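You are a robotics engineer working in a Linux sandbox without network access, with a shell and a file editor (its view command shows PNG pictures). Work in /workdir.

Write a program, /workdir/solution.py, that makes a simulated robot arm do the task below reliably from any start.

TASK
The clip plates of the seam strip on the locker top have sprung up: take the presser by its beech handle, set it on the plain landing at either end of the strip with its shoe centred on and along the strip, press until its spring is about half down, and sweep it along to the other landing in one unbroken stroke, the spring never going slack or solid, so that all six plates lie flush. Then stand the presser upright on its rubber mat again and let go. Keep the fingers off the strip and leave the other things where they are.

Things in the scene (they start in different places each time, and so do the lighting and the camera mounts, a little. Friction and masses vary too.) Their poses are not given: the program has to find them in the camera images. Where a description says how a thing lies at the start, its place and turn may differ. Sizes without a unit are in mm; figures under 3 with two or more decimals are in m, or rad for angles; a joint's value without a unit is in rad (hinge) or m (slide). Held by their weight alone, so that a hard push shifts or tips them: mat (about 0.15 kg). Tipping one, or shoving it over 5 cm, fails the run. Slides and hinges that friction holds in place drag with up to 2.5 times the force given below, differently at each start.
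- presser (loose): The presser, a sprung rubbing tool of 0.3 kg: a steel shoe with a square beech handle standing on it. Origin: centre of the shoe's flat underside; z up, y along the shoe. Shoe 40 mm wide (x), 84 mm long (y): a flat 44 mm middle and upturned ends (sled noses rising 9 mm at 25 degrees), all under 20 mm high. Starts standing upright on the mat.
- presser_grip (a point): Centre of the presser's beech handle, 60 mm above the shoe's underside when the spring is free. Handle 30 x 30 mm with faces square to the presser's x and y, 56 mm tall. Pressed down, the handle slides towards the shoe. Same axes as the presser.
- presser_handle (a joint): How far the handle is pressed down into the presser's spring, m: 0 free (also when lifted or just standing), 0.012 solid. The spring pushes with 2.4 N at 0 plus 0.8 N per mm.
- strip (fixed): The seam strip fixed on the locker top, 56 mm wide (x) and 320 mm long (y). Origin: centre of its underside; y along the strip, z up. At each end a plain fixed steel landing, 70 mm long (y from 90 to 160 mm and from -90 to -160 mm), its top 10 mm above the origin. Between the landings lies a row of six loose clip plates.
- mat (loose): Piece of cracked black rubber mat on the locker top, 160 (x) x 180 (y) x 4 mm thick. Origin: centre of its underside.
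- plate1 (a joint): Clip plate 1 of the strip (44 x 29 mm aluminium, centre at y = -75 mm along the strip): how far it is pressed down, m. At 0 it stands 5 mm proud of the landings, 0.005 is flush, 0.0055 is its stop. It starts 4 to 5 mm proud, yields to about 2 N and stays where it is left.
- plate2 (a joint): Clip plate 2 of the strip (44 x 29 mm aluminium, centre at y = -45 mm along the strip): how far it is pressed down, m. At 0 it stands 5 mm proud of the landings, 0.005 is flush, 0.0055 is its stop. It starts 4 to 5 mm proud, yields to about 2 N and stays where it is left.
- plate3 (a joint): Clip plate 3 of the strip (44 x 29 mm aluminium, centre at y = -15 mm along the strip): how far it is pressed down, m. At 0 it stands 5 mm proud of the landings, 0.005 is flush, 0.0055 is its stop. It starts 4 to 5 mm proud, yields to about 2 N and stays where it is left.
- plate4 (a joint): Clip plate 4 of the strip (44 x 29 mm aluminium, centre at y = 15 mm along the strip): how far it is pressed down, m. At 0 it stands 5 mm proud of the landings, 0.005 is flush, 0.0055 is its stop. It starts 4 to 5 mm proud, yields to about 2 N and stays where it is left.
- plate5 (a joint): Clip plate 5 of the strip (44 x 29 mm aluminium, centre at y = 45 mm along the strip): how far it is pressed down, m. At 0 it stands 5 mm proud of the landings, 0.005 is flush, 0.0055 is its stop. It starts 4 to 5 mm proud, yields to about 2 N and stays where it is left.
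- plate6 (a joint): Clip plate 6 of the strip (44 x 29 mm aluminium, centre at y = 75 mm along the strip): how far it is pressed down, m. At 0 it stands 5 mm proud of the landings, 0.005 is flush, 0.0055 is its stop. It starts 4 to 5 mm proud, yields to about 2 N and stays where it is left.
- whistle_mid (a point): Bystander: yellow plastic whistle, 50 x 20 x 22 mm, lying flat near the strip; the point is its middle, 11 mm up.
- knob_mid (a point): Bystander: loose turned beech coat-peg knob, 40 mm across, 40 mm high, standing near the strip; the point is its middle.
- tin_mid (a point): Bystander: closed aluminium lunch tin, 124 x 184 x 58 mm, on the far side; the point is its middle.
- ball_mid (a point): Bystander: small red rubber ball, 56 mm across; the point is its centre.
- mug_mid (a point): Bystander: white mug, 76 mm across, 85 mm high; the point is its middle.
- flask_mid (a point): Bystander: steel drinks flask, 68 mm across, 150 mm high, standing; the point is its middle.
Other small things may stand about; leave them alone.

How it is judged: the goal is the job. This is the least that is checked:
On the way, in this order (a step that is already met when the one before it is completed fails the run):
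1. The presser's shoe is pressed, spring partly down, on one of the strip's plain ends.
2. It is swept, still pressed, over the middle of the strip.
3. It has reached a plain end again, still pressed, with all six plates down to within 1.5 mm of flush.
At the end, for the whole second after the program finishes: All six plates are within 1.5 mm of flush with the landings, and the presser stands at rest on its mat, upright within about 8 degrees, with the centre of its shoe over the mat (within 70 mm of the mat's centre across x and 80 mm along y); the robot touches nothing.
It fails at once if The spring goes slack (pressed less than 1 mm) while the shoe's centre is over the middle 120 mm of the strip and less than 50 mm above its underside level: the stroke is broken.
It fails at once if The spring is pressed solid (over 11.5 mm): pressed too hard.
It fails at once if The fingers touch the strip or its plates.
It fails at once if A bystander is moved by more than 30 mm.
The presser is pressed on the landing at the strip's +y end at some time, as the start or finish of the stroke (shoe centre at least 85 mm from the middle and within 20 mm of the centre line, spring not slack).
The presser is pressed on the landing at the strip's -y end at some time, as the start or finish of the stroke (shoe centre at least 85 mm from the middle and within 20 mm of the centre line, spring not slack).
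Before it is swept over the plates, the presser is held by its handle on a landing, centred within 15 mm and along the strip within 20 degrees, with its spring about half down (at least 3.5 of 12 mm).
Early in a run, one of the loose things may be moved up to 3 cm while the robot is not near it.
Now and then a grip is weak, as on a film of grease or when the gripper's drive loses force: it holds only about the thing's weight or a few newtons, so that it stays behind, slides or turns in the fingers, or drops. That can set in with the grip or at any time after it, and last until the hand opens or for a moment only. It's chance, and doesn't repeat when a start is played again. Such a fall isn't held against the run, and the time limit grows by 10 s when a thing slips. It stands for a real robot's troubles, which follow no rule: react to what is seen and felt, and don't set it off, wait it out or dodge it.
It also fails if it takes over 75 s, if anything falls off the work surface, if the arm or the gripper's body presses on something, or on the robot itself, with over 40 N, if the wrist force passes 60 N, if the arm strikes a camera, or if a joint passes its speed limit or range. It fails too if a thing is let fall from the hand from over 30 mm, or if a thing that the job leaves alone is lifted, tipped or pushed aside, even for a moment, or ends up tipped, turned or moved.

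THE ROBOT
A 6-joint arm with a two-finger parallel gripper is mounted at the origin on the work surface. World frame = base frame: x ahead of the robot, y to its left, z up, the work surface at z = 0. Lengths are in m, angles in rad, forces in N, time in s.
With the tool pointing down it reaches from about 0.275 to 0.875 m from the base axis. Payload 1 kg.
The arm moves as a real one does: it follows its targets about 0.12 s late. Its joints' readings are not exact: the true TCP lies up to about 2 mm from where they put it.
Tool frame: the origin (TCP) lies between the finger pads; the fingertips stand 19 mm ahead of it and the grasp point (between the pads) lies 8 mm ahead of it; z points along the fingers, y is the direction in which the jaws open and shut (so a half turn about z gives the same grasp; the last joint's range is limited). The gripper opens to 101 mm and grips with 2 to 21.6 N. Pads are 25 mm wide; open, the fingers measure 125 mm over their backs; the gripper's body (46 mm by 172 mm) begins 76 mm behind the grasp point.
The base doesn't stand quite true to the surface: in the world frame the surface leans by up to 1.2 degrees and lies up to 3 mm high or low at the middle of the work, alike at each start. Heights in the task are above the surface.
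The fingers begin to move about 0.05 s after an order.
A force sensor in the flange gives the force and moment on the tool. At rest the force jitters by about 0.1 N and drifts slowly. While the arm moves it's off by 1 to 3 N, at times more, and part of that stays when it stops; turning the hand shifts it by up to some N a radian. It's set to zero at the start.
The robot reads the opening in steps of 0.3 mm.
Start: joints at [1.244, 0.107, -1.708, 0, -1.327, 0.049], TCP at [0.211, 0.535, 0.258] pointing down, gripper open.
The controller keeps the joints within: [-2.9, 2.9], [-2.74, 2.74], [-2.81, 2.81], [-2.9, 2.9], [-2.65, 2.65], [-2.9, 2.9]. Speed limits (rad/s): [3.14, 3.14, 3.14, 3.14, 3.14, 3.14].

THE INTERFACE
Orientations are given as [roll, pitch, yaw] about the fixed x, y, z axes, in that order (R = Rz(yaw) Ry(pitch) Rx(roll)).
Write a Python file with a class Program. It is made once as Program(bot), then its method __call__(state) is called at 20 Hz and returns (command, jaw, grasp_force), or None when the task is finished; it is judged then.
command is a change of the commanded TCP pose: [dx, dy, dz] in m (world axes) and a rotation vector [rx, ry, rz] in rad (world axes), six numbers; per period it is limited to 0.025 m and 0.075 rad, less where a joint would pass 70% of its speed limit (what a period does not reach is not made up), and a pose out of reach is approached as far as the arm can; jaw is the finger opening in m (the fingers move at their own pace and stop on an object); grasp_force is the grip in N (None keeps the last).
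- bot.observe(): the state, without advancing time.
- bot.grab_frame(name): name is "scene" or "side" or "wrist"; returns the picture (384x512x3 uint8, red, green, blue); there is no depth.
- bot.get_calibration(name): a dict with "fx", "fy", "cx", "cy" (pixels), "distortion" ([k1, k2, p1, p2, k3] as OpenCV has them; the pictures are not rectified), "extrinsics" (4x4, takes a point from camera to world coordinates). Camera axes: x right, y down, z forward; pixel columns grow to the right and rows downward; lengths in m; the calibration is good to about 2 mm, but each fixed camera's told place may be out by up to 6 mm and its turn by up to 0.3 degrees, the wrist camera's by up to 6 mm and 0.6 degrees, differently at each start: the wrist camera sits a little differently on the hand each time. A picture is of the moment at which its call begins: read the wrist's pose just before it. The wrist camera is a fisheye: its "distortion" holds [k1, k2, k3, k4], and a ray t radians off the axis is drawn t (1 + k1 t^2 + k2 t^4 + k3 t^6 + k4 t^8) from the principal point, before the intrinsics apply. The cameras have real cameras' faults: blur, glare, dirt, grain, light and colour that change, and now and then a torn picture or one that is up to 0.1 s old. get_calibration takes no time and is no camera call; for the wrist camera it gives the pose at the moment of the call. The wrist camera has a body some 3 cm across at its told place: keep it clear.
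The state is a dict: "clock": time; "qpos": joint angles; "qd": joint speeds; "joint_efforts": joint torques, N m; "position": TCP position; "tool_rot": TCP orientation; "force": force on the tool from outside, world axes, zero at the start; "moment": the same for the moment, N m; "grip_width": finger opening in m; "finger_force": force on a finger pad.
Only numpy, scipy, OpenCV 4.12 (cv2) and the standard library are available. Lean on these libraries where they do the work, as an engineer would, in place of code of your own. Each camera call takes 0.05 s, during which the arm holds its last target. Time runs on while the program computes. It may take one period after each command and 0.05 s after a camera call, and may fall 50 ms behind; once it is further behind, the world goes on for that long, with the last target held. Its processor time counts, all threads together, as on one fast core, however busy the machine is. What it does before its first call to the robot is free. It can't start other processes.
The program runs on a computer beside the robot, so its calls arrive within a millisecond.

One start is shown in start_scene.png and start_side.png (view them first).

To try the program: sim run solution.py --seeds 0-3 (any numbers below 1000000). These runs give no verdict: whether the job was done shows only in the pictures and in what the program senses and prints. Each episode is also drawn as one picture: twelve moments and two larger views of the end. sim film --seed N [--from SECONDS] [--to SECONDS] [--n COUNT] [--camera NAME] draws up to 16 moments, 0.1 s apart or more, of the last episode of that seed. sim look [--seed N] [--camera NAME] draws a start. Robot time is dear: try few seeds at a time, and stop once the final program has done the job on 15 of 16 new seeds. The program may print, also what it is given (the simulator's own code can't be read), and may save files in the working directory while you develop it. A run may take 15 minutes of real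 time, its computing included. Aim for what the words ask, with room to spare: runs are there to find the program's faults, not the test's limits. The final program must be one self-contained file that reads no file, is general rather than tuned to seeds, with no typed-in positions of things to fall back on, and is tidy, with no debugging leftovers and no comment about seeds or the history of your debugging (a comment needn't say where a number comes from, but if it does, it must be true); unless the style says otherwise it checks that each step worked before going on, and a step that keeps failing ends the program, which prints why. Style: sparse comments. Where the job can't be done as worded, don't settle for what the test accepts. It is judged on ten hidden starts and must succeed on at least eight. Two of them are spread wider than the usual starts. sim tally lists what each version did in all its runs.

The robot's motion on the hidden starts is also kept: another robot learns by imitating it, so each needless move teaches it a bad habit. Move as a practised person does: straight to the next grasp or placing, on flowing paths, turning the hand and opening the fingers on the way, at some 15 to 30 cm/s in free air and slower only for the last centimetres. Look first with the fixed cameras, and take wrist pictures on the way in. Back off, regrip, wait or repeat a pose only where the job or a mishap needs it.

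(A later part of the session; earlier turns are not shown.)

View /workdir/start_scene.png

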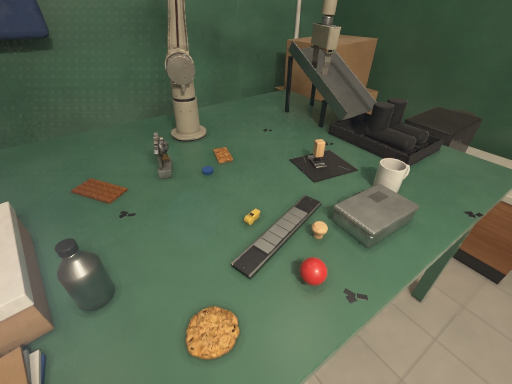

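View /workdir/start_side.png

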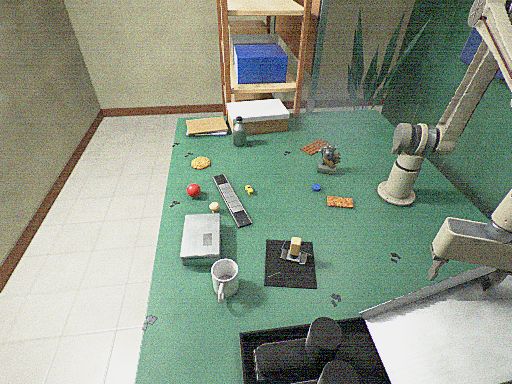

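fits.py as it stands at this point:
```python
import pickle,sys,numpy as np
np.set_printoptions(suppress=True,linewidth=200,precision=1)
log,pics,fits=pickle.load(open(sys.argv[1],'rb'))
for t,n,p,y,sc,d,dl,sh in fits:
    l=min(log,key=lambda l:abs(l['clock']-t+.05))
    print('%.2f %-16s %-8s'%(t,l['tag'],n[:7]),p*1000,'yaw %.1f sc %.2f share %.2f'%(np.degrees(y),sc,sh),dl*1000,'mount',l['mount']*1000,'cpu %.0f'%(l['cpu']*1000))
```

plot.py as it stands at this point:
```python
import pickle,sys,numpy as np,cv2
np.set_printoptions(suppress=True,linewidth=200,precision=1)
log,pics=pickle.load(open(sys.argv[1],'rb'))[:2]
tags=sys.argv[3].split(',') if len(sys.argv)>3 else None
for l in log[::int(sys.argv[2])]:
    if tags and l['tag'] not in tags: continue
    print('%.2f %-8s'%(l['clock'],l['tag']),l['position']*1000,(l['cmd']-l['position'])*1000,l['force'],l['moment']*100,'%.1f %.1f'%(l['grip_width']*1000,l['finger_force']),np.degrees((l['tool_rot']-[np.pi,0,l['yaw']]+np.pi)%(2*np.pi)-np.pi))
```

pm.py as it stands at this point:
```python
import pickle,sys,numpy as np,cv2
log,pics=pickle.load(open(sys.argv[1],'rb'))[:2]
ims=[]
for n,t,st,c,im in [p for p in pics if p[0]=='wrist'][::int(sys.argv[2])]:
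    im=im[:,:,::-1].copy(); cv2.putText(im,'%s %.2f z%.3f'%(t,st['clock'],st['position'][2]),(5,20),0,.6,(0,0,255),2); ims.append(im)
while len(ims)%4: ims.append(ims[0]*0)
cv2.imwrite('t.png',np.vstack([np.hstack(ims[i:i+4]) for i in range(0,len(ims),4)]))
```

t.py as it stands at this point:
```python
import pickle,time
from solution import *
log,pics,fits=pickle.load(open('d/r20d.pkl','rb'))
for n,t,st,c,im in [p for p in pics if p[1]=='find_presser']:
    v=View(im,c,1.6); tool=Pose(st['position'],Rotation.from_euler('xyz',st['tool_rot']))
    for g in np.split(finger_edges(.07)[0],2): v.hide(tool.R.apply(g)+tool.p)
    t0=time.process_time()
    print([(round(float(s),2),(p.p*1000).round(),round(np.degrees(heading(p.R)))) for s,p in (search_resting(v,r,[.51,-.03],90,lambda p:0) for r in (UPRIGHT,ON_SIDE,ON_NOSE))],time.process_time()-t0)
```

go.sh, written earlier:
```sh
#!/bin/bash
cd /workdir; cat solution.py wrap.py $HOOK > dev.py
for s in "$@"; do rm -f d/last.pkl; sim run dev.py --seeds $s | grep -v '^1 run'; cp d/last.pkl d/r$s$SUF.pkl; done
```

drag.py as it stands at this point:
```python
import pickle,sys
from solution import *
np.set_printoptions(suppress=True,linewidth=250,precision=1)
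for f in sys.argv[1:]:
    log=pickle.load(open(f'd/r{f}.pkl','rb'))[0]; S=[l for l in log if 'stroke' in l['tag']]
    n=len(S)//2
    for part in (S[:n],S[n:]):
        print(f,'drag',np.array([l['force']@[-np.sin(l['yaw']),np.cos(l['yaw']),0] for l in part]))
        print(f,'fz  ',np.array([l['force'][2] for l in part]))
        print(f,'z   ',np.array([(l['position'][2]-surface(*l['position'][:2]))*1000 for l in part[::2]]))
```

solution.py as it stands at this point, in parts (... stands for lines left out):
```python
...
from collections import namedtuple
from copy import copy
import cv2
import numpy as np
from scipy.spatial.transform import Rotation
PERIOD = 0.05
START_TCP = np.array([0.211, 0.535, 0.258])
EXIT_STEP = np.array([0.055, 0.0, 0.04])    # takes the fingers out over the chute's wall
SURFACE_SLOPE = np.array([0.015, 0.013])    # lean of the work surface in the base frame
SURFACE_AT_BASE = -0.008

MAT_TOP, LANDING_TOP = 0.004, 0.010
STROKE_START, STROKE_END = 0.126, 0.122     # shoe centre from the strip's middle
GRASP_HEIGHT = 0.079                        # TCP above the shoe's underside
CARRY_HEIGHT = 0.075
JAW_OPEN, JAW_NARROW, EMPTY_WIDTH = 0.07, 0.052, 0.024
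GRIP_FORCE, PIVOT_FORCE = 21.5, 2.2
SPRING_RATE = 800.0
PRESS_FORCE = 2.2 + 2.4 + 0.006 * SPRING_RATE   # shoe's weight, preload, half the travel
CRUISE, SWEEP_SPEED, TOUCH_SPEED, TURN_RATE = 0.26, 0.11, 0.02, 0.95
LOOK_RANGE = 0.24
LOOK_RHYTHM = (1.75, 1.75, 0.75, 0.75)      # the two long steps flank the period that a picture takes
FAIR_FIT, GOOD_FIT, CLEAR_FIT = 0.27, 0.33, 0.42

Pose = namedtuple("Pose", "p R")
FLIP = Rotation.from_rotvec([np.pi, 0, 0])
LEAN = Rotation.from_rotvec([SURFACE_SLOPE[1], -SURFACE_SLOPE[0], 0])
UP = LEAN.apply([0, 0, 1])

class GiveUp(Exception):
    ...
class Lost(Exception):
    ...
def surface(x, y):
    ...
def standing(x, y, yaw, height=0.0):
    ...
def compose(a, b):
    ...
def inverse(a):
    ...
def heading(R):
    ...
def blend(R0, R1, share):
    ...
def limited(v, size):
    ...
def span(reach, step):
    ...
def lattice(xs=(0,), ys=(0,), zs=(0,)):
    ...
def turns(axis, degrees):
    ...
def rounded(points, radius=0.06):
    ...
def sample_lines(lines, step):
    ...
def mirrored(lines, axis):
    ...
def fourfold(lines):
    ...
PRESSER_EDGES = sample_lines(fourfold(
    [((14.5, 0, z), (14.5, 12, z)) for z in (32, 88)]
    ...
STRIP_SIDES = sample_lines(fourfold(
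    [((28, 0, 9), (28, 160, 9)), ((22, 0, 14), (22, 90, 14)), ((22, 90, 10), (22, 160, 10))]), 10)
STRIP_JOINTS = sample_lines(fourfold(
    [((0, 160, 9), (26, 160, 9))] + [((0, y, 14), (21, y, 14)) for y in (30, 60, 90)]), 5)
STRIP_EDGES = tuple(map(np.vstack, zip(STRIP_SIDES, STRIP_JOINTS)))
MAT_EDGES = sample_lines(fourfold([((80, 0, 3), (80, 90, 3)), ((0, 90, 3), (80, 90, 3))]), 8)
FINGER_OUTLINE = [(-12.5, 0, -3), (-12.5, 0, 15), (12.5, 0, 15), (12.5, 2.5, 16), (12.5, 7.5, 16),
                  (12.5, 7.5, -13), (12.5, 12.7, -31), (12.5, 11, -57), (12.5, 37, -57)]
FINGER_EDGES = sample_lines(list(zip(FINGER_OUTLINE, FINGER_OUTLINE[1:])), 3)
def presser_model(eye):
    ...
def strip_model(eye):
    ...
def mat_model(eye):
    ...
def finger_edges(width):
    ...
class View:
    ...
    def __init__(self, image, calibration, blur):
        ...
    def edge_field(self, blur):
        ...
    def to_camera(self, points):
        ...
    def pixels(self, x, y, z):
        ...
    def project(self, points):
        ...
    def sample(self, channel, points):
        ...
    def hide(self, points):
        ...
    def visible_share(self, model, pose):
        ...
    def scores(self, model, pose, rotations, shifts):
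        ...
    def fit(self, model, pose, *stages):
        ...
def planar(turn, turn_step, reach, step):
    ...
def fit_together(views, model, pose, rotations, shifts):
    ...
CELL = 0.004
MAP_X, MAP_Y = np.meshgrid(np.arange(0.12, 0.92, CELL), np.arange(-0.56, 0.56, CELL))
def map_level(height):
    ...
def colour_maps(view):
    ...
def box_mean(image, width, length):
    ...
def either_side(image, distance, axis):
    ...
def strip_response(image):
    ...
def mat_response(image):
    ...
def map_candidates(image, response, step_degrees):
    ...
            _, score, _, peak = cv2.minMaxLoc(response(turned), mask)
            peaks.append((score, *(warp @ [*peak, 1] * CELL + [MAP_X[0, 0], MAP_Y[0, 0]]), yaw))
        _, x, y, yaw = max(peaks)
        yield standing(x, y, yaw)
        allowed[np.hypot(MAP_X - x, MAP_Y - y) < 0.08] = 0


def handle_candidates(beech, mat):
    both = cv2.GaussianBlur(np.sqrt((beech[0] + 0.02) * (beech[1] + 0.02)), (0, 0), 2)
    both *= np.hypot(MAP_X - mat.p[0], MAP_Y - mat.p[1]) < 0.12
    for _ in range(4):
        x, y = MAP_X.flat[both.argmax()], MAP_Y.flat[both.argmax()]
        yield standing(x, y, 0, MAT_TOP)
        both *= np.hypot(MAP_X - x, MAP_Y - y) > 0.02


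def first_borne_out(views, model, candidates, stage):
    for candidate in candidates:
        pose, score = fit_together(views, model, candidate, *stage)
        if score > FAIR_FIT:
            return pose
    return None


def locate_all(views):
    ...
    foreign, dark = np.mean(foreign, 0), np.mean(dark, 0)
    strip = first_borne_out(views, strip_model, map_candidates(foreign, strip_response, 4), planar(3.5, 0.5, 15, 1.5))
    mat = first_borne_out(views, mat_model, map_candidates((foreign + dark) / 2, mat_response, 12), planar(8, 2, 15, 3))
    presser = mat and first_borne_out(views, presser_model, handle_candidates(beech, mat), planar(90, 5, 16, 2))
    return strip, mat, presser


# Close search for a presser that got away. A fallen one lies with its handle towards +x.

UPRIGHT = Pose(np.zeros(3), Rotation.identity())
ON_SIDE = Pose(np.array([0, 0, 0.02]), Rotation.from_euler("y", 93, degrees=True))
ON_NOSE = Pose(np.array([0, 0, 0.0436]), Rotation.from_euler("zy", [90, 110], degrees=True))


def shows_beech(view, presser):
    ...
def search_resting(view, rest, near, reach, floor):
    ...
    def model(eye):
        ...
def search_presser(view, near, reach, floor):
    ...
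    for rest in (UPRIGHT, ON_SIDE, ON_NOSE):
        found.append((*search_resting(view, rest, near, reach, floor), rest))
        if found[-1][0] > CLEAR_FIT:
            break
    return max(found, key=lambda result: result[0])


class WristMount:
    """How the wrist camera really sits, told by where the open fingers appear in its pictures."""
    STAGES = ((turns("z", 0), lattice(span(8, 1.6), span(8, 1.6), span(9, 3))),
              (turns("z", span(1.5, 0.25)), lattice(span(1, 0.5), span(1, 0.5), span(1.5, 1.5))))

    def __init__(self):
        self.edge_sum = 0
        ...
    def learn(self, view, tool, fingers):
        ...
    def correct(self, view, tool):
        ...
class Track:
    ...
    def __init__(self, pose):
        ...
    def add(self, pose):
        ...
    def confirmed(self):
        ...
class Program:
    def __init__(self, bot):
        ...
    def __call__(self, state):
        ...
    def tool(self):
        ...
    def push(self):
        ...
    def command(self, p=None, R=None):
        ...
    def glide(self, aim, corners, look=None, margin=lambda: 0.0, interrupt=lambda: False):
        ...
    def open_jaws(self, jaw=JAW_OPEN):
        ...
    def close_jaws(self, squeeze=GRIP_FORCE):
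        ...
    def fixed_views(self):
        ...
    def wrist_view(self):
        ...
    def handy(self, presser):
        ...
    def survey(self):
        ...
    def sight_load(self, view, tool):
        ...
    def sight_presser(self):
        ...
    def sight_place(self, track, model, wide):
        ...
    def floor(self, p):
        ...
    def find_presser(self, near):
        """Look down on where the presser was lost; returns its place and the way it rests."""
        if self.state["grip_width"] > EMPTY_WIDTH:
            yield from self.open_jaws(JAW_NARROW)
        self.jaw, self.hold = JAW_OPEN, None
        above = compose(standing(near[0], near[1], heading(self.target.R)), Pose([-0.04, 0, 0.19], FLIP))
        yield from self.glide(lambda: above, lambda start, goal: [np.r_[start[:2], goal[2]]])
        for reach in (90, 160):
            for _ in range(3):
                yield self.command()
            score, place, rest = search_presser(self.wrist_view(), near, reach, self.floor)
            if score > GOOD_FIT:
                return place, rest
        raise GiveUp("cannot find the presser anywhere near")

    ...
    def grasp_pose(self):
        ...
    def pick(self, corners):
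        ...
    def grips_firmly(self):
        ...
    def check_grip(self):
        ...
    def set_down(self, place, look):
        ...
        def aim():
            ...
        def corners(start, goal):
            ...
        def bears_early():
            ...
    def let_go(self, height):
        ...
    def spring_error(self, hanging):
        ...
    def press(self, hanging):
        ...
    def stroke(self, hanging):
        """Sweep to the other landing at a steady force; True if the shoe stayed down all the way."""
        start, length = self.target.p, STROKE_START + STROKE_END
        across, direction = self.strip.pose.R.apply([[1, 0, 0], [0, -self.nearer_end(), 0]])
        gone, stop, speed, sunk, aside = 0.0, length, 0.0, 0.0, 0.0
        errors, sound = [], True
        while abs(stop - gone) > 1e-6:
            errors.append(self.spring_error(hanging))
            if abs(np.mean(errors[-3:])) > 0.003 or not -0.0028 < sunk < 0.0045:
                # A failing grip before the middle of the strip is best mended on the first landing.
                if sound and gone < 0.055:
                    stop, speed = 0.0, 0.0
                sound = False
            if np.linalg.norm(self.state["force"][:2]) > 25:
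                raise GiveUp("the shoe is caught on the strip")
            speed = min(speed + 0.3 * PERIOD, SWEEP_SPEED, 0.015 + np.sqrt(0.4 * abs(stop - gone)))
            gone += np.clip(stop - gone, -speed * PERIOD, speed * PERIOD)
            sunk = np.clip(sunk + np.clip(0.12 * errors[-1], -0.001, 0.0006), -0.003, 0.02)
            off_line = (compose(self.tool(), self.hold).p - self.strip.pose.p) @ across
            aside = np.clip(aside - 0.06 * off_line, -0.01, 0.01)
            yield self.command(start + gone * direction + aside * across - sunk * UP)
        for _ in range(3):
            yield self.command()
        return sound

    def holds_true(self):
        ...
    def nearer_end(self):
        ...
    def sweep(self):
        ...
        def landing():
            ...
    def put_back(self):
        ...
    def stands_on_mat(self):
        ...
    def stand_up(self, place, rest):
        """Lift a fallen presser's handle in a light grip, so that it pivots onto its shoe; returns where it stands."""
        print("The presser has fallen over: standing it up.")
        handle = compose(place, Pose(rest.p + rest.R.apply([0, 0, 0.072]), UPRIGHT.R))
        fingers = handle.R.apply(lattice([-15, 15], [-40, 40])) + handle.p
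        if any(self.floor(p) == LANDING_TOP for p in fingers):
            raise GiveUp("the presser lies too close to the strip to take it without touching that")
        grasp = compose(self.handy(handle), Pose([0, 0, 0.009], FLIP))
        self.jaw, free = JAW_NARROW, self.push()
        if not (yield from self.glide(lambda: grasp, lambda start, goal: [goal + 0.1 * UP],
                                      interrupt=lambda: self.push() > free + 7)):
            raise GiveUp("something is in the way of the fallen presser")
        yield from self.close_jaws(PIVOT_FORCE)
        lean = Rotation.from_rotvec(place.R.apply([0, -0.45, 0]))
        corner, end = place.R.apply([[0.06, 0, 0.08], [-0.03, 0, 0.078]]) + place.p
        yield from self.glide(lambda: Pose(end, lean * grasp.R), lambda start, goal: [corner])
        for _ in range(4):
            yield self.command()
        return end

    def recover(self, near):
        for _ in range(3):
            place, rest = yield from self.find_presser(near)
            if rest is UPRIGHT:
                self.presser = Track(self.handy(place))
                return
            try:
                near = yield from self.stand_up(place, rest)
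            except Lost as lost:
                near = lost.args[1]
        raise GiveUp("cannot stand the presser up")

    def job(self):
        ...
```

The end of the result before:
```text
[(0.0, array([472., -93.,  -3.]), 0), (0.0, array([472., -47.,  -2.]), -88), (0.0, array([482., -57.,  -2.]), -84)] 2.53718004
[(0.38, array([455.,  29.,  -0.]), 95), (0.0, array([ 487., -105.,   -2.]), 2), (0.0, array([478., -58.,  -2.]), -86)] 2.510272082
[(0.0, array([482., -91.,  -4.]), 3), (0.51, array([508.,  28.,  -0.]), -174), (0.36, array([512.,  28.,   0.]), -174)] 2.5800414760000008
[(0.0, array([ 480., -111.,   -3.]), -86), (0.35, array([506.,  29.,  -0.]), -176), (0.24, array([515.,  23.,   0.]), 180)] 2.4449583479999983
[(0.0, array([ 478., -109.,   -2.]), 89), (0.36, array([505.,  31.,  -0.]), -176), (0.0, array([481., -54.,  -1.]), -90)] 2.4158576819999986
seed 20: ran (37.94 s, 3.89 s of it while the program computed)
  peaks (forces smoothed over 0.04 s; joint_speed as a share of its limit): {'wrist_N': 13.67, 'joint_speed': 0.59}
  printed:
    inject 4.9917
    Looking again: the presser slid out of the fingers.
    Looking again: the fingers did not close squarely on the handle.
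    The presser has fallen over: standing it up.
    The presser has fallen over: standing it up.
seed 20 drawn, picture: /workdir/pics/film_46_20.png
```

```bash
cd /workdir; python3 fits.py d/r20d.pkl | sed -n 8,60p | cut -c1-100; python3 plot.py d/r20d.pkl 3 | grep stand_up | cut -c1-150; python3 pm.py d/r20d.pkl 2; sim film --seed 20 --from 13 --to 27 --n 16 --camera side
```

View /workdir/t.png

```text
5.44 recover.find_presser strip_m  [ 469.2 -221.4   -3.8] yaw 1.2 sc 0.31 share 0.72 [0. 0. 0.] moun
6.59 pick             model    [447.1  33.4   3.1] yaw -90.0 sc 0.17 share 0.88 [-66.5  70.   -0. ] 
6.59 pick             model    [447.1  33.4  -0.9] yaw -88.0 sc 0.17 share 0.90 [0. 0. 0.] mount [0.
6.59 pick             model    [453.3  30.7  -0.9] yaw -85.2 sc 0.37 share 0.90 [ 2.9  6.1 -0.1] mou
7.07 pick             model    [489.2 -99.6   2. ] yaw -0.0 sc 0.29 share 1.00 [-24.5 -63.   -0. ] m
7.07 pick             model    [489.2 -97.6   8.1] yaw 4.0 sc 0.25 share 1.00 [-0.  2. -0.] mount [0
7.59 pick             model    [478.7 -57.6   2.4] yaw -80.0 sc 0.27 share 1.00 [-35. -21.   0.] mou
7.59 pick             model    [480.6 -57.2   8.5] yaw -86.0 sc 0.28 share 1.00 [ 0.  2. -0.] mount 
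7.69 pick             presser  [453.3  30.7  -0.9] yaw 94.8 sc 0.37 share 0.90 [0. 0. 0.] mount [0. 
7.94 pick             presser  [453.4  30.   -1.1] yaw 96.8 sc 0.37 share 0.95 [-0.8  0.   0. ] moun
8.19 pick             presser  [472.4  33.9   5.3] yaw 96.8 sc 0.36 share 1.00 [  3.  -20.2  -0. ] m
8.44 pick             presser  [456.6  33.8   0.8] yaw 98.7 sc 0.26 share 1.00 [ 3.  -3.8 -0. ] moun
8.69 pick             presser  [461.8  20.9  -1.1] yaw 98.7 sc 0.20 share 1.00 [-10.5  -7.5   0. ] m
8.94 pick             presser  [463.9  21.8  -0.3] yaw 100.2 sc 0.20 share 1.00 [-9.6 -9.8 -0. ] mou
9.19 pick             presser  [466.6  22.7   0.7] yaw 102.2 sc 0.17 share 1.00 [ -8.9 -12.7  -0. ] 
9.44 pick             presser  [468.   23.4   1.3] yaw 100.7 sc 0.24 share 1.00 [ -8.2 -14.3  -0. ] 
9.69 pick             presser  [468.3  27.8   2.5] yaw 102.2 sc 0.24 share 1.00 [ -3.7 -15.1  -0. ] 
9.94 pick             presser  [468.9  22.    1.1] yaw 98.7 sc 0.22 share 0.91 [ -9.8 -15.    0. ] m
12.30 recover.stand_up model    [461.   18.2   3.2] yaw -80.0 sc 0.21 share 1.00 [28.  7. -0.] mount
12.30 recover.stand_up model    [461.1  23.3  -0.8] yaw -70.0 sc 0.15 share 1.00 [-5.  1. -0.] mount
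12.30 recover.stand_up model    [458.2  23.1  -0. ] yaw -86.4 sc 0.30 share 1.00 [-0.8 -2.8  0.8] mo
12.69 recover.stand_up model    [510.   32.2   4.1] yaw -170.0 sc 0.36 share 1.00 [77. 21.  0.] moun
12.69 recover.stand_up model    [509.7  28.    0. ] yaw -174.0 sc 0.40 share 1.00 [1. 4. 0.] mount [
13.21 recover.stand_up model    [506.5  32.2   4. ] yaw -170.0 sc 0.31 share 1.00 [73.5 21.   0. ] m
13.21 recover.stand_up model    [504.7  30.8  -0. ] yaw -172.0 sc 0.32 share 1.00 [2. 1. 0.] mount [
19.21 recover.stand_up model    [496.4  26.7   3.8] yaw 90.0 sc 0.24 share 1.00 [-42.   -3.5  -0. ] 
19.21 recover.stand_up model    [495.4  26.7  -0.2] yaw 92.0 sc 0.32 share 1.00 [-0.  1.  0.] mount 
19.21 recover.stand_up model    [501.4  24.    0.2] yaw 96.2 sc 0.35 share 1.00 [-2.9 -5.9  0.4] mou
19.62 recover.stand_up model    [552.3  33.7   4.7] yaw -170.0 sc 0.30 share 1.00 [14.   3.5  0. ] m
19.62 recover.stand_up model    [553.9  30.9   4.7] yaw -174.0 sc 0.40 share 1.00 [-1.  3. -0.] moun
20.06 recover.stand_up model    [478.9 -57.3   2.4] yaw -80.0 sc 0.25 share 1.00 [-59.5 -87.5   0. ]
20.06 recover.stand_up model    [483.6 -55.5   8.5] yaw -84.0 sc 0.21 share 1.00 [-1.  5. -0.] mount
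24.94 pick             model    [596.5  22.5   5.2] yaw -0.0 sc 0.31 share 1.00 [ 14.  -10.5   0. ] 
24.94 pick             model    [597.5  30.5   1.4] yaw -2.0 sc 0.37 share 1.00 [1. 8. 0.] mount [0.
24.94 pick             model    [597.6  32.    1.4] yaw -3.9 sc 0.51 share 1.00 [-0.   1.5  0. ] mou
25.04 pick             presser  [597.6  32.    1.4] yaw -2.9 sc 0.50 share 1.00 [0. 0. 0.] mount [0.
25.29 pick             presser  [596.8  32.    1.4] yaw -2.9 sc 0.46 share 1.00 [-0.8 -0.   0. ] mou
25.54 pick             presser  [595.3  31.4   1.3] yaw -3.9 sc 0.56 share 1.00 [-1.5 -0.8  0. ] mou
25.79 pick             presser  [594.5  31.4   1.3] yaw -2.9 sc 0.58 share 1.00 [-2.3 -0.7 -0. ] mou
26.04 pick             presser  [594.5  31.4   1.3] yaw -2.9 sc 0.55 share 1.00 [-0.8 -0.   0. ] mou
27.24 sweep.set_down   strip_m  [ 480.  -221.2   -3.7] yaw 1.5 sc 0.17 share 0.55 [10.8  0.  -0. ] m
27.49 sweep.set_down   strip_m  [ 469.3 -222.1   -3.8] yaw 1.0 sc 0.26 share 0.69 [-0.  -0.8  0. ] m
27.74 sweep.set_down   strip_m  [ 469.3 -221.4   -3.8] yaw 1.5 sc 0.33 share 0.70 [0. 0. 0.] mount [
27.99 sweep.set_down   strip_m  [ 470.  -220.6   -3.8] yaw 1.2 sc 0.38 share 0.70 [ 0.8  0.7 -0. ] m
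33.74 put_back.set_down mat_mod  [616.1 166.4   3.4] yaw 26.0 sc 0.25 share 0.73 [10.4 13.   0. ] mo
33.99 put_back.set_down mat_mod  [615.4 167.8   3.4] yaw 29.7 sc 0.47 share 0.98 [-0.1  1.5  0. ] mo
34.24 put_back.set_down mat_mod  [617.7 168.2   3.5] yaw 30.0 sc 0.42 share 0.79 [ 2.3 -0.8 -0. ] mo
34.49 put_back.set_down mat_mod  [619.8 167.3   3.5] yaw 30.0 sc 0.39 share 0.74 [ 3.  -2.2 -0. ] mo
34.74 put_back.set_down mat_mod  [620.5 165.9   3.5] yaw 29.7 sc 0.35 share 0.75 [ 1.5 -3.  -0. ] mo
35.94 put_back         presser  [621.7 167.5   7.5] yaw 2.3 sc 0.55 share 0.92 [ 1.5 -0.  -0. ] moun
36.19 put_back         presser  [622.4 168.2   7.5] yaw 2.3 sc 0.63 share 1.00 [0.7 0.8 0. ] mount [
36.44 put_back         presser  [622.4 168.2   7.5] yaw 2.3 sc 0.64 share 1.00 [0. 0. 0.] mount [0. 
13.31 recover.stand_up [434.9 -31.1 187.6] [ 0.1  5.2 -6. ] [-2.8 -1.  -0.1] [-2.4  6.6 -3.8] 66.8 0.0 [-0.9 -0.6  4. ]
13.46 recover.stand_up [436.7 -27.1 183.8] [ -1.5   8.2 -11.2] [-1.8 -1.5  1.1] [-3.2  3.1 -3.2] 53.1 0.0 [-1.1 -0.7  6.6]
13.61 recover.stand_up [436.2 -20.2 174.2] [ -0.8   8.1 -10.8] [-1.8 -1.1 -0.1] [-2.7  4.3 -2.3] 52.2 0.0 [-0.9 -0.8  8. ]
13.76 recover.stand_up [436.7 -13.3 165.1] [ -1.    7.5 -11.3] [-1.2 -1.   0.3] [-1.9  2.7 -2.4] 52.2 0.0 [-0.8 -0.9  9.5]
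13.91 recover.stand_up [436.9  -7.  155.6] [ -1.1   6.8 -11.7] [-0.1 -0.3 -0.4] [-1.   2.2 -1.5] 52.2 0.0 [-0.7 -1.  10.8]
14.06 recover.stand_up [437.2  -1.3 145.7] [ -1.2   6.1 -12.1] [ 0.8 -0.1 -0.8] [-0.4  1.7  1.8] 52.2 0.0 [-0.5 -1.1 11.6]
14.21 recover.stand_up [437.5   3.8 135.5] [ -1.3   5.3 -12.5] [ 1.4 -0.6  0.2] [-1.2  0.5  3. ] 52.2 0.0 [-0.3 -1.2 11.6]
14.36 recover.stand_up [437.8   8.2 125. ] [ -1.4   4.4 -12.8] [ 2.8  0.6 -0.2] [-2.3 -0.8  3.8] 52.2 0.0 [-0.1 -1.2 10.8]
14.51 recover.stand_up [438.1  11.8 114.1] [ -1.5   3.6 -13. ] [3.4 0.9 0.3] [-1.9 -1.5  5.9] 52.2 0.0 [ 0.1 -1.2  9.4]
14.66 recover.stand_up [438.5  14.8 103.1] [ -1.6   2.8 -13.2] [ 3.9 -0.6  0.8] [-2.7 -1.3  7.3] 52.2 0.0 [ 0.3 -1.2  8. ]
14.81 recover.stand_up [438.8  16.9  91.9] [ -1.8   2.  -13.4] [ 4.1 -1.4 -0.5] [-2.3 -2.1  9.3] 52.2 0.0 [ 0.5 -1.2  6.9]
14.96 recover.stand_up [439.1  18.3  80.5] [ -1.9   1.3 -14.9] [ 4.9 -1.3  0.7] [-2.9 -3.6  9.9] 52.2 0.0 [ 0.6 -1.1  3. ]
15.11 recover.stand_up [440.2  19.2  68.1] [ -2.8   0.8 -22.2] [ 4.4 -1.9  0.2] [-4.6 -3.9 10.4] 52.2 0.0 [ 0.6 -1.2  0.3]
15.26 recover.stand_up [437.9  19.5  47.4] [ -0.2   0.6 -13.6] [ 5.6 -1.9 -1.2] [-3.6 -1.9 11. ] 52.2 0.0 [ 0.6 -0.9  0. ]
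15.41 recover.stand_up [437.6  19.7  34.2] [ 0.1  0.4 -7.1] [ 5.5 -0.8  0.6] [-3.3 -4.3 10.8] 52.2 0.0 [ 0.6 -0.9  0. ]
15.56 recover.stand_up [438.1  20.   27.3] [-0.3  0.2 -3.3] [ 4.8 -0.9 -0.1] [-3.3 -2.7 11.1] 52.2 0.0 [ 0.6 -0.9  0. ]
15.71 stand_up.close_jaws [437.9  20.1  23.9] [-0.1  0.1  0.2] [ 5.  -1.6 -0.3] [-3.7 -2.4 11.1] 48.9 0.0 [ 0.6 -0.9  0. ]
15.86 stand_up.close_jaws [438.1  20.3  23.9] [-0.3 -0.1  0.2] [ 5.  -0.9  0.7] [ 0.5 -1.4 14.8] 30.6 2.1 [ 0.7 -1.   0.1]
16.01 recover.stand_up [438.1  20.3  23.9] [ 0.6 -0.   4.6] [ 4.8 -1.5  0.8] [-0.8  1.2 13.4] 30.6 2.2 [ 0.7 -1.   0.1]
16.16 recover.stand_up [435.2  20.   25.9] [ 8.   0.6 19.9] [ 4.9 -1.3 -2.8] [-8.   0.6 13. ] 30.6 2.2 [0.7 0.5 0. ]
16.31 recover.stand_up [437.9  20.3  41. ] [20.6  1.6 24.9] [ 3.4 -1.5 -1.5] [-5.7 -3.5 12.1] 30.0 2.2 [ 0.7  5.3 -0.1]
16.46 recover.stand_up [455.7  21.9  61.5] [26.   2.3 14.5] [ 4.  -1.3 -1.9] [ -0.4 -12.8  11.8] 30.0 2.2 [ 0.7 14.1 -0.1]
16.61 recover.stand_up [479.1  24.1  71.1] [28.2  2.8  7.5] [ 6.3 -1.4 -1.5] [  2.8 -17.7  12. ] 30.0 2.2 [ 0.7 22.2  0. ]
16.76 recover.stand_up [504.1  26.6  73.1] [19.3  2.   5.4] [ 5.4 -0.9 -2.3] [  4.3 -31.3  12.5] 30.0 2.2 [ 0.8 24.7  0. ]
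16.91 recover.stand_up [518.7  27.5  74. ] [13.7  2.   4.5] [ 3.7 -2.6 -0.9] [-11.1   8.2  18.1] 30.0 2.2 [ 0.7 25.4  0. ]
17.06 recover.stand_up [530.2  28.9  75.2] [7.3 1.2 3.3] [ 4.6 -2.2 -1. ] [-8.1 -6.8 16.8] 30.0 2.2 [ 0.7 25.1  0. ]
17.21 recover.stand_up [536.2  29.4  77.3] [2.1 0.8 1.1] [ 4.1 -2.1 -0.2] [-11.1   6.   20. ] 30.0 2.2 [ 0.7 25.   0.1]
20.11 recover.stand_up [495.8  23.2 189.3] [-1.1  0.  -3.8] [ 5.2 -1.2 -0.3] [-2.  -3.1 12. ] 70.1 0.0 [ 0.6 -0.9  0. ]
20.26 recover.stand_up [495.8  23.1 186.7] [ -5.4  -0.3 -18.8] [ 5.5 -0.5  0.9] [-2.7 -4.  11.2] 55.4 0.0 [ 0.6 -1.2  0.1]
20.41 recover.stand_up [491.7  22.8 170. ] [ -6.7  -0.4 -33.1] [ 3.9 -1.5  0.4] [-4.4 -2.5 11. ] 52.2 0.0 [ 0.6 -1.1  0.2]
20.56 recover.stand_up [486.4  22.3 140.1] [ -4.6   0.  -42.1] [ 4.2 -1.2  0. ] [-2.9 -2.  10.5] 52.2 0.0 [ 0.6 -1.1  0.2]
20.71 recover.stand_up [482.   21.9 101.4] [ -0.6   0.7 -36.1] [ 4.9 -2.1 -0.7] [-3.3 -1.3 11.4] 52.2 0.0 [ 0.7 -0.9  0.1]
20.86 recover.stand_up [479.9  21.7  66.8] [  1.8   1.1 -20.1] [ 3.3 -1.1 -0.5] [-3.2 -1.  10.6] 52.2 0.0 [ 0.7 -0.7  0. ]
21.01 recover.stand_up [480.9  22.   47.2] [  1.    1.  -10.9] [ 5.3 -1.9 -0.2] [-3.1 -3.8 11.4] 52.2 0.0 [ 0.6 -0.8 -0. ]
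21.16 recover.stand_up [482.   22.5  36.9] [-0.1  0.5 -6.4] [ 5.1 -1.3  0.1] [-2.9 -3.1 11.1] 52.2 0.0 [ 0.6 -0.9  0. ]
21.31 stand_up.close_jaws [482.4  22.8  31. ] [-0.4  0.2 -2.2] [ 4.7 -1.4  0.5] [-2.6 -3.6 11.3] 52.2 0.0 [ 0.6 -1.   0. ]
21.46 stand_up.close_jaws [482.1  22.9  28.6] [-0.1  0.1  0.2] [ 4.7 -1.5 -0.1] [-3.5 -1.7 11. ] 43.0 0.0 [ 0.6 -0.9  0. ]
21.61 stand_up.close_jaws [482.4  23.1  28.7] [-0.4 -0.   0. ] [ 4.7 -1.1 -0.1] [ 0.9 -2.4 11.2] 30.6 2.2 [ 0.7 -1.   0. ]
21.76 recover.stand_up [482.4  23.1  28.7] [1.4 0.  8.9] [ 5.7 -1.3 -0.4] [ -1.9 -17.9  11.8] 30.6 2.2 [ 0.7 -0.9  0. ]
21.91 recover.stand_up [478.7  23.   33.5] [12.6  0.7 24.6] [ 3.5 -2.2 -2. ] [-5.   0.9 13.2] 30.3 2.2 [ 0.7  1.6 -0. ]
22.06 recover.stand_up [486.6  23.5  53. ] [23.4  2.  22. ] [ 4.4 -1.2 -0.7] [-8.  -4.3 11.6] 30.0 2.2 [ 0.7  8.  -0.1]
22.21 recover.stand_up [507.7  25.3  70.6] [26.5  2.6 11.6] [ 5.4 -1.9 -1.2] [  1.9 -19.5  13. ] 30.0 2.2 [ 0.7 17.1 -0.1]
22.36 recover.stand_up [531.2  27.4  76.6] [26.6  3.   6.8] [ 4.8 -2.  -0.1] [ 1.8 -4.5 12.4] 30.0 2.2 [ 0.8 23.9  0. ]
22.51 recover.stand_up [553.3  29.1  78.7] [17.9  2.7  4.6] [ 4.1 -2.7  0.4] [-12.7   6.8  19. ] 30.0 2.2 [ 0.7 25.2  0. ]
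22.66 recover.stand_up [567.6  30.3  79.8] [11.   2.3  3.4] [ 4.3 -2.5  0.9] [-15.2  17.7  23.7] 30.0 2.2 [ 0.7 25.3  0.1]
22.81 recover.stand_up [577.6  31.2  81.4] [5.  1.8 1.8] [ 5.4 -3.1  0.4] [-19.3   1.8  24.2] 30.0 2.2 [ 0.6 24.9  0. ]
22.96 recover.stand_up [582.1  31.9  82.1] [0.4 1.1 1.1] [ 5.5 -3.2  0.3] [-28.   -3.5  27.3] 30.0 2.2 [ 0.6 24.8 -0. ]
picture: /workdir/pics/part_0_20.png
```

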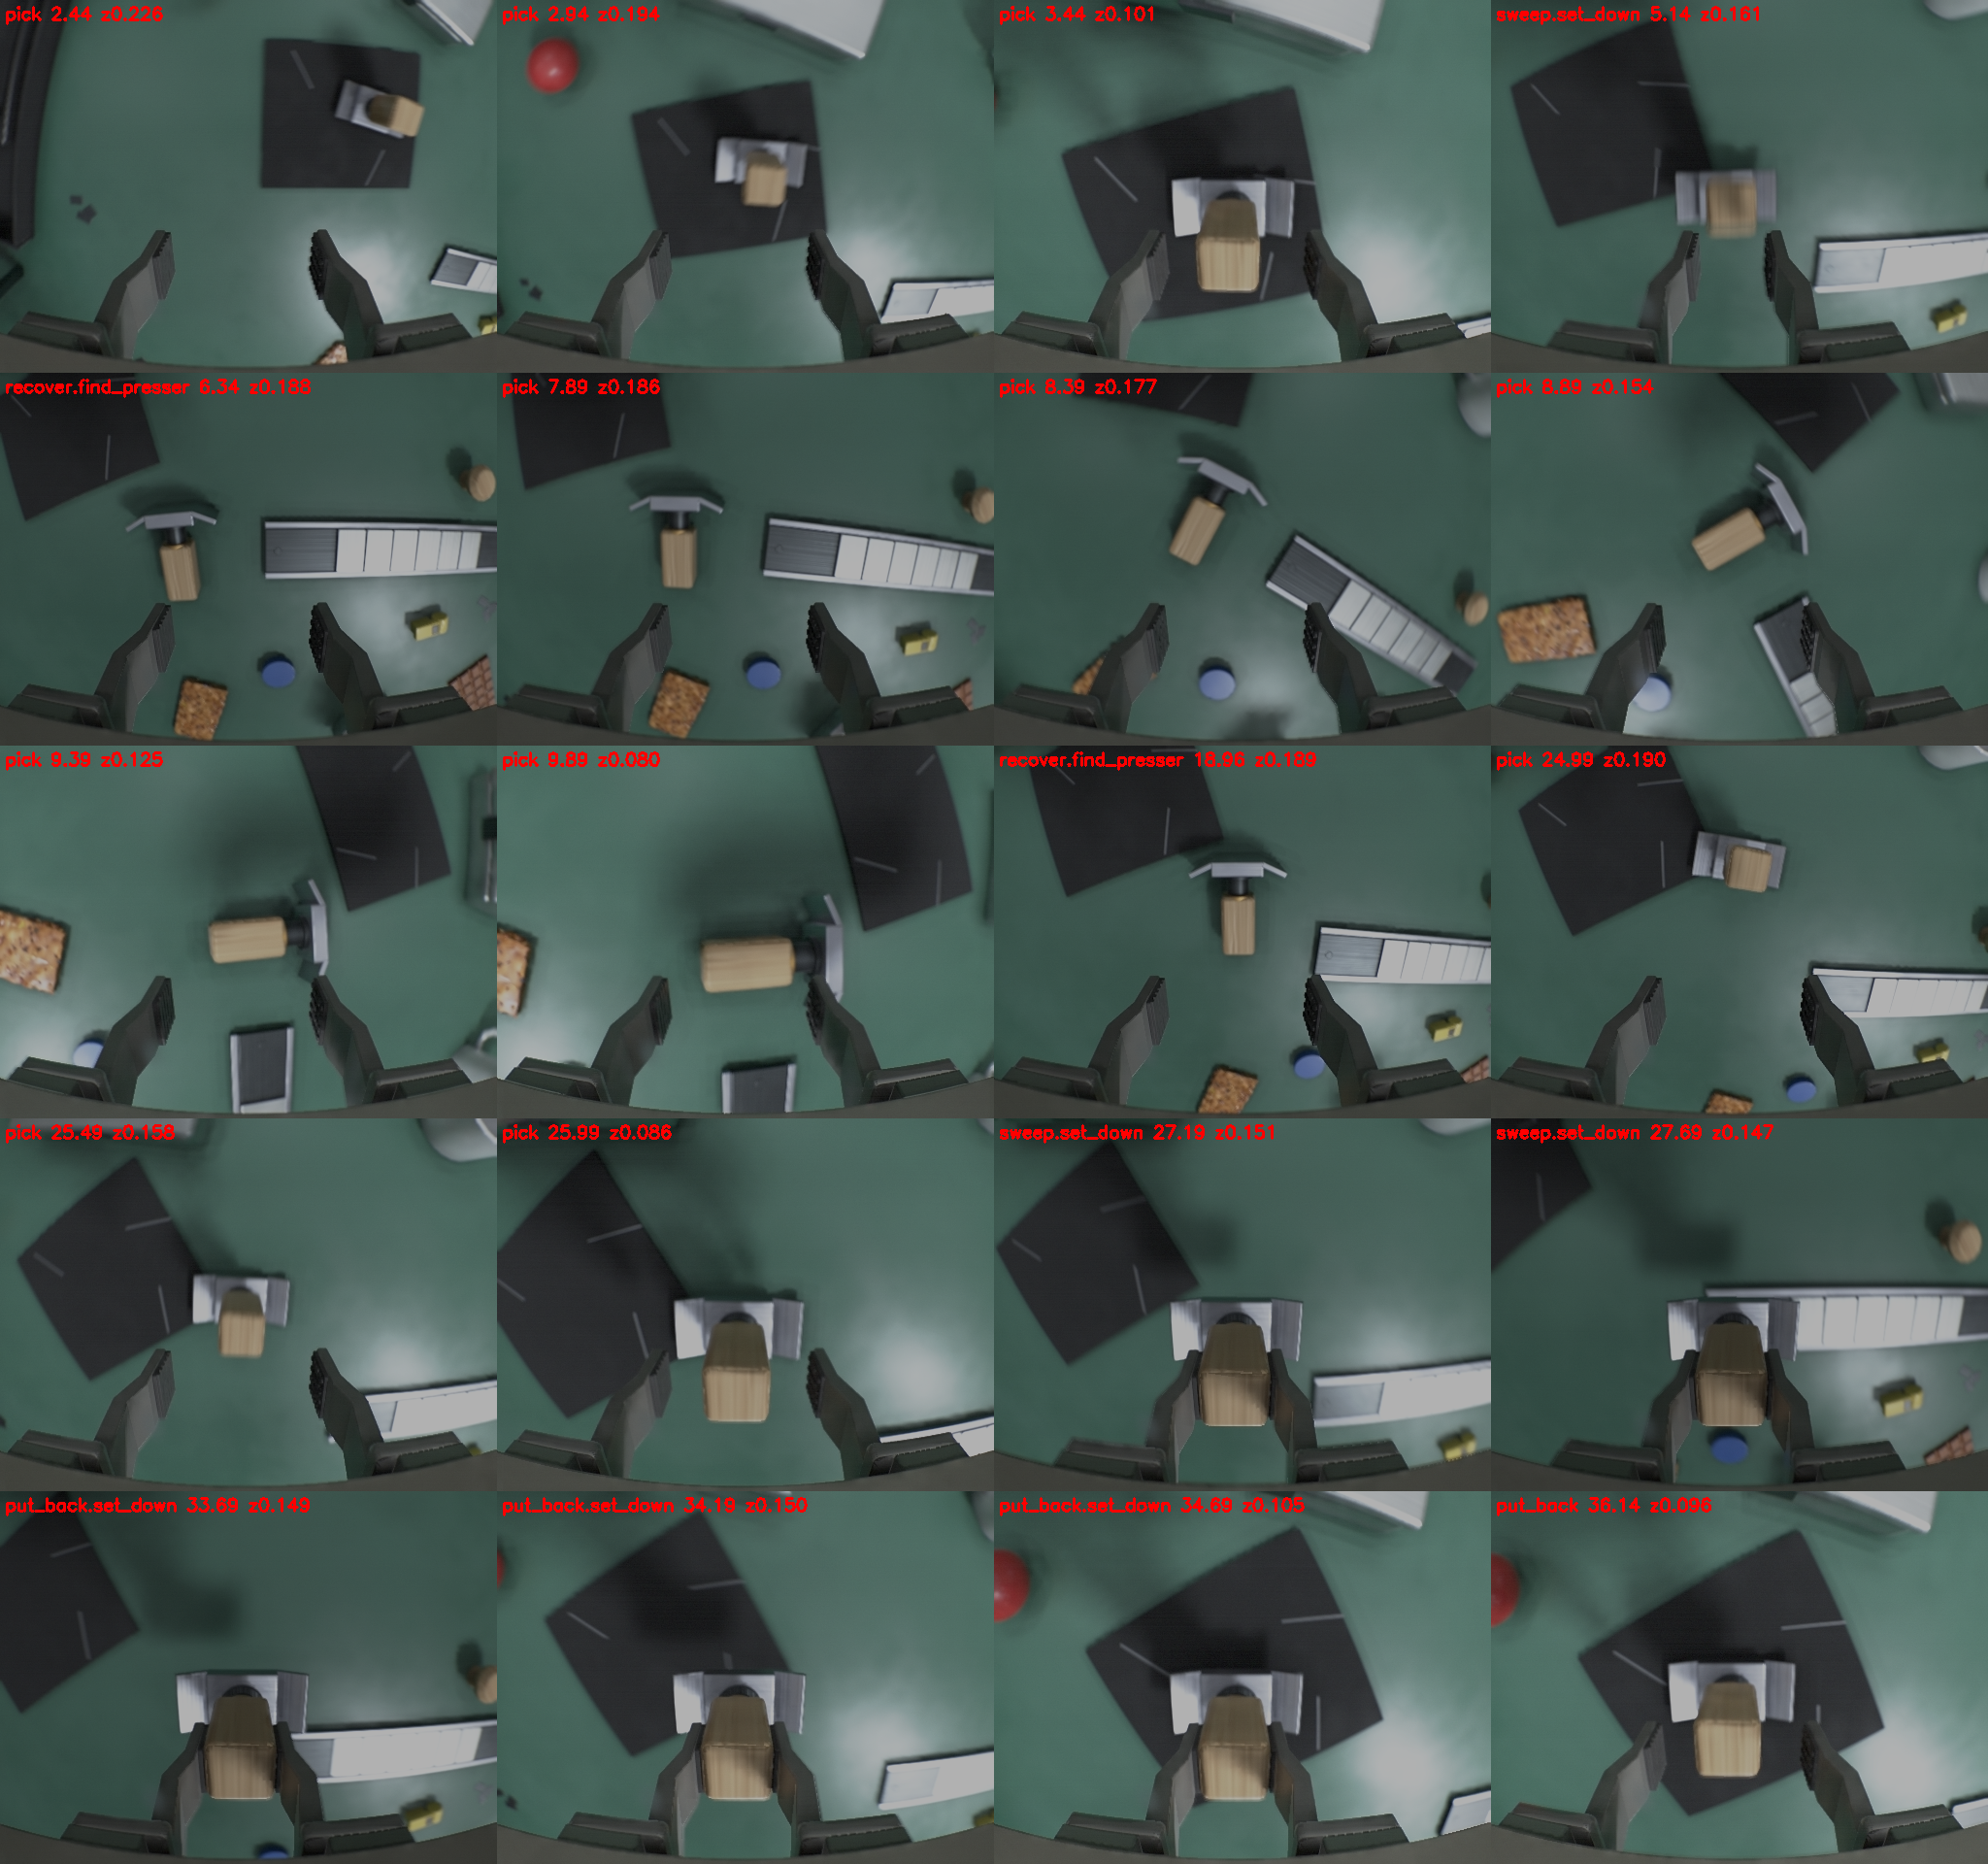

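```bash
cd /workdir; python3 - <<'E'
s=open('solution.py').read()
def rep(a,b):
    global s
    assert s.count(a)==1,a
    s=s.replace(a,b)
a=s.index("# Close search for"); b=s.index("class WristMount")
s=s[:a]+'''# Close search for a presser that got away. The ways it can rest are given about the spot
# under its handle's middle, a fallen one with the handle towards +x.

UPRIGHT = Pose(np.zeros(3), Rotation.identity())
ON_SIDE = Pose(np.array([-0.06, 0, 0.02]), Rotation.from_euler("y", 93, degrees=True))
ON_NOSE = Pose(np.array([-0.056, 0, 0.0436]), Rotation.from_euler("zy", [90, 110], degrees=True))


def search_resting(view, rest, near, floor):
    """Best score and place for the presser resting this way; floor(p) is the height of what is under p."""
    def model(eye):
        points, directions = presser_model(rest.R.inv().apply(eye - rest.p))
        return rest.R.apply(points) + rest.p, rest.R.apply(directions)

    r, g, b = cv2.split(np.log(cv2.GaussianBlur(view.image, (0, 0), 1.5) + 4))
    beech = np.float32((r > g) & (r < g + 0.6) & (r > b + 0.12))
    handle_height = (rest.p + rest.R.apply([0, 0, 0.06]))[2] + 0.01
    beech = cv2.GaussianBlur(view.sample(beech, map_level(handle_height)), (0, 0), 3)
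    found = [(0.0, None)]
    for x, y in map_peaks(beech, near, 0.2, 0.04, least=0.15):
        place = standing(x, y, 0, floor(standing(x, y, 0).p))
        place, score = view.fit(model, place, planar(90 if rest is UPRIGHT else 180, 7.5, 21, 3), planar(5, 1, 3, 1))
        found.append((score, place))
    return max(found, key=lambda result: result[0])


def search_presser(view, near, floor):
    score, place, rest = max(((*search_resting(view, rest, near, floor), rest) for rest in (UPRIGHT, ON_SIDE, ON_NOSE)),
                             key=lambda result: result[0])
    if place and rest is UPRIGHT:
        nearby = lattice(span(6, 1.5), span(6, 1.5))
        leaning, leaning_score = view.fit(
            presser_model, place, *[(turns(axis, span(4 * step, step)), nearby) for step in (4, 1) for axis in "xyz"])
        if leaning_score > 1.2 * score:
            place, score = leaning, leaning_score
    return score, place, rest


'''+s[b:]
a=s.index("def handle_candidates"); b=s.index("def first_borne_out")
s=s[:a]+'''def map_peaks(image, near, radius, spacing, least=0.0):
    image = image * (np.hypot(MAP_X - near[0], MAP_Y - near[1]) < radius)
    for _ in range(4):
        if image.max() <= least:
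            return
        x, y = MAP_X.flat[image.argmax()], MAP_Y.flat[image.argmax()]
        yield x, y
        image *= np.hypot(MAP_X - x, MAP_Y - y) > spacing


def handle_candidates(beech, mat):
    both = cv2.GaussianBlur(np.sqrt((beech[0] + 0.02) * (beech[1] + 0.02)), (0, 0), 2)
    return (standing(x, y, 0, MAT_TOP) for x, y in map_peaks(both, mat.p, 0.12, 0.02))


'''+s[b:]
rep("FAIR_FIT, GOOD_FIT, CLEAR_FIT = 0.27, 0.33, 0.42","FAIR_FIT, GOOD_FIT = 0.27, 0.33")
rep("for reach in (90, 160):","for _ in range(3):")
rep("near, reach, self.floor)","near, self.floor)")
rep("PIVOT_FORCE = 21.5, 2.2","PIVOT_FORCE = 21.5, 2.0")
a=s.index("        lean = Rotation.from_rotvec(place"); b=s.index("    def recover")
s=s[:a]+'''        corner, raised, end = place.R.apply([[0.005, 0, 0.07], [-0.03, 0, 0.085], [-0.055, 0, 0.082]]) + place.p
        yield from self.glide(lambda: Pose(raised, grasp.R), lambda start, goal: [corner])
        # Friction at the pads leaves it hanging aslant; leaning the hand makes up the rest.
        lean = Rotation.from_rotvec(place.R.apply([0, -0.7, 0]))
        yield from self.glide(lambda: Pose(end, lean * grasp.R), lambda start, goal: [])
        return end

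'''+s[b:]
open('solution.py','w').write(s)
E
awk 'length>120' solution.py
cat > t.py <<'E'
import pickle,time
from solution import *
for f in '20d 23d 22b 10y 3d 11b 7w 0'.split():
  log,pics,fits=pickle.load(open(f'd/r{f}.pkl','rb'))
  for n,t,st,c,im in [p for p in pics if 'find_presser' in p[1]]:
    v=View(im,c,1.6); tool=Pose(st['position'],Rotation.from_euler('xyz',st['tool_rot']))
    M=WristMount(); M.error=Pose(log[-1]['mount'],Rotation.identity()); M.correct(v,tool)
    for g in np.split(finger_edges(.07)[0],2): v.hide(tool.R.apply(g)+tool.p)
    t0=time.process_time()
    print(f,[(round(float(s),2),(p.p*1000).round(),round(np.degrees(heading(p.R)))) for s,p in (search_resting(v,r,tool.p,lambda p:0.002) for r in (UPRIGHT,ON_SIDE,ON_NOSE)) if p],round(time.process_time()-t0,2))
E
python3 t.py; HOOK=h_drop1.py SUF=d ./go.sh 20; sim film --seed 20 --from 7 --to 14.5 --n 16 --camera scene
```

```text
20d [(0.21, array([302.,  17.,  -1.]), 75), (0.36, array([447.,  25.,   1.]), -175), (0.25, array([460.,  24.,   1.]), 180)] 0.89
20d [(0.23, array([438.,  22.,   1.]), -83), (0.39, array([449.,  22.,   1.]), -174), (0.32, array([447.,  24.,   1.]), -173)] 0.87
20d [(0.31, array([496.,  27.,   2.]), -86), (0.41, array([494.,  26.,   2.]), -174), (0.29, array([505.,  27.,   2.]), -174)] 0.9
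20d [(0.42, array([598.,  32.,   3.]), -3), (0.23, array([605.,  42.,   4.]), -94), (0.28, array([596.,  15.,   3.]), -96)] 0.28
23d [(0.48, array([517.,  89.,   3.]), -1), (0.32, array([ 602., -128.,    1.]), -19), (0.2, array([473.,  95.,   2.]), 173)] 0.97
22b [(0.52, array([524., 140.,   4.]), 11), (0.2, array([501., 119.,   3.]), -167), (0.24, array([536., 129.,   4.]), -76)] 0.33
10y [(0.54, array([461., 278.,   5.]), 74), (0.31, array([467., 279.,   5.]), -77), (0.3, array([456., 286.,   5.]), -14)] 0.4
3d [(0.47, array([434.,  58.,   1.]), 62), (0.23, array([420.,  71.,   1.]), 147), (0.3, array([416.,  73.,   1.]), 147)] 0.87
11b [(0.49, array([425.,  97.,   2.]), -17), (0.22, array([394.,  86.,   1.]), 162), (0.27, array([435.,  89.,   2.]), -104)] 0.72
11b [(0.5, array([425.,  97.,   2.]), -17), (0.21, array([394.,  85.,   1.]), 163), (0.27, array([435.,  89.,   2.]), -103)] 0.75
0 [(0.46, array([437., 356.,   5.]), -23), (0.3, array([452., 361.,   5.]), 68), (0.22, array([450., 355.,   5.]), 70)] 0.26
seed 20: ran (25.53 s, 1.23 s of it while the program computed)
  peaks (forces smoothed over 0.04 s; joint_speed as a share of its limit): {'wrist_N': 13.94, 'joint_speed': 0.37}
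  printed:
    inject 5.0167
    Looking again: the presser slid out of the fingers.
    The presser has fallen over: standing it up.
seed 20 drawn, picture: /workdir/pics/film_47_20.png
picture: /workdir/pics/part_1_20.png
```

View /workdir/pics/part_1_20.png

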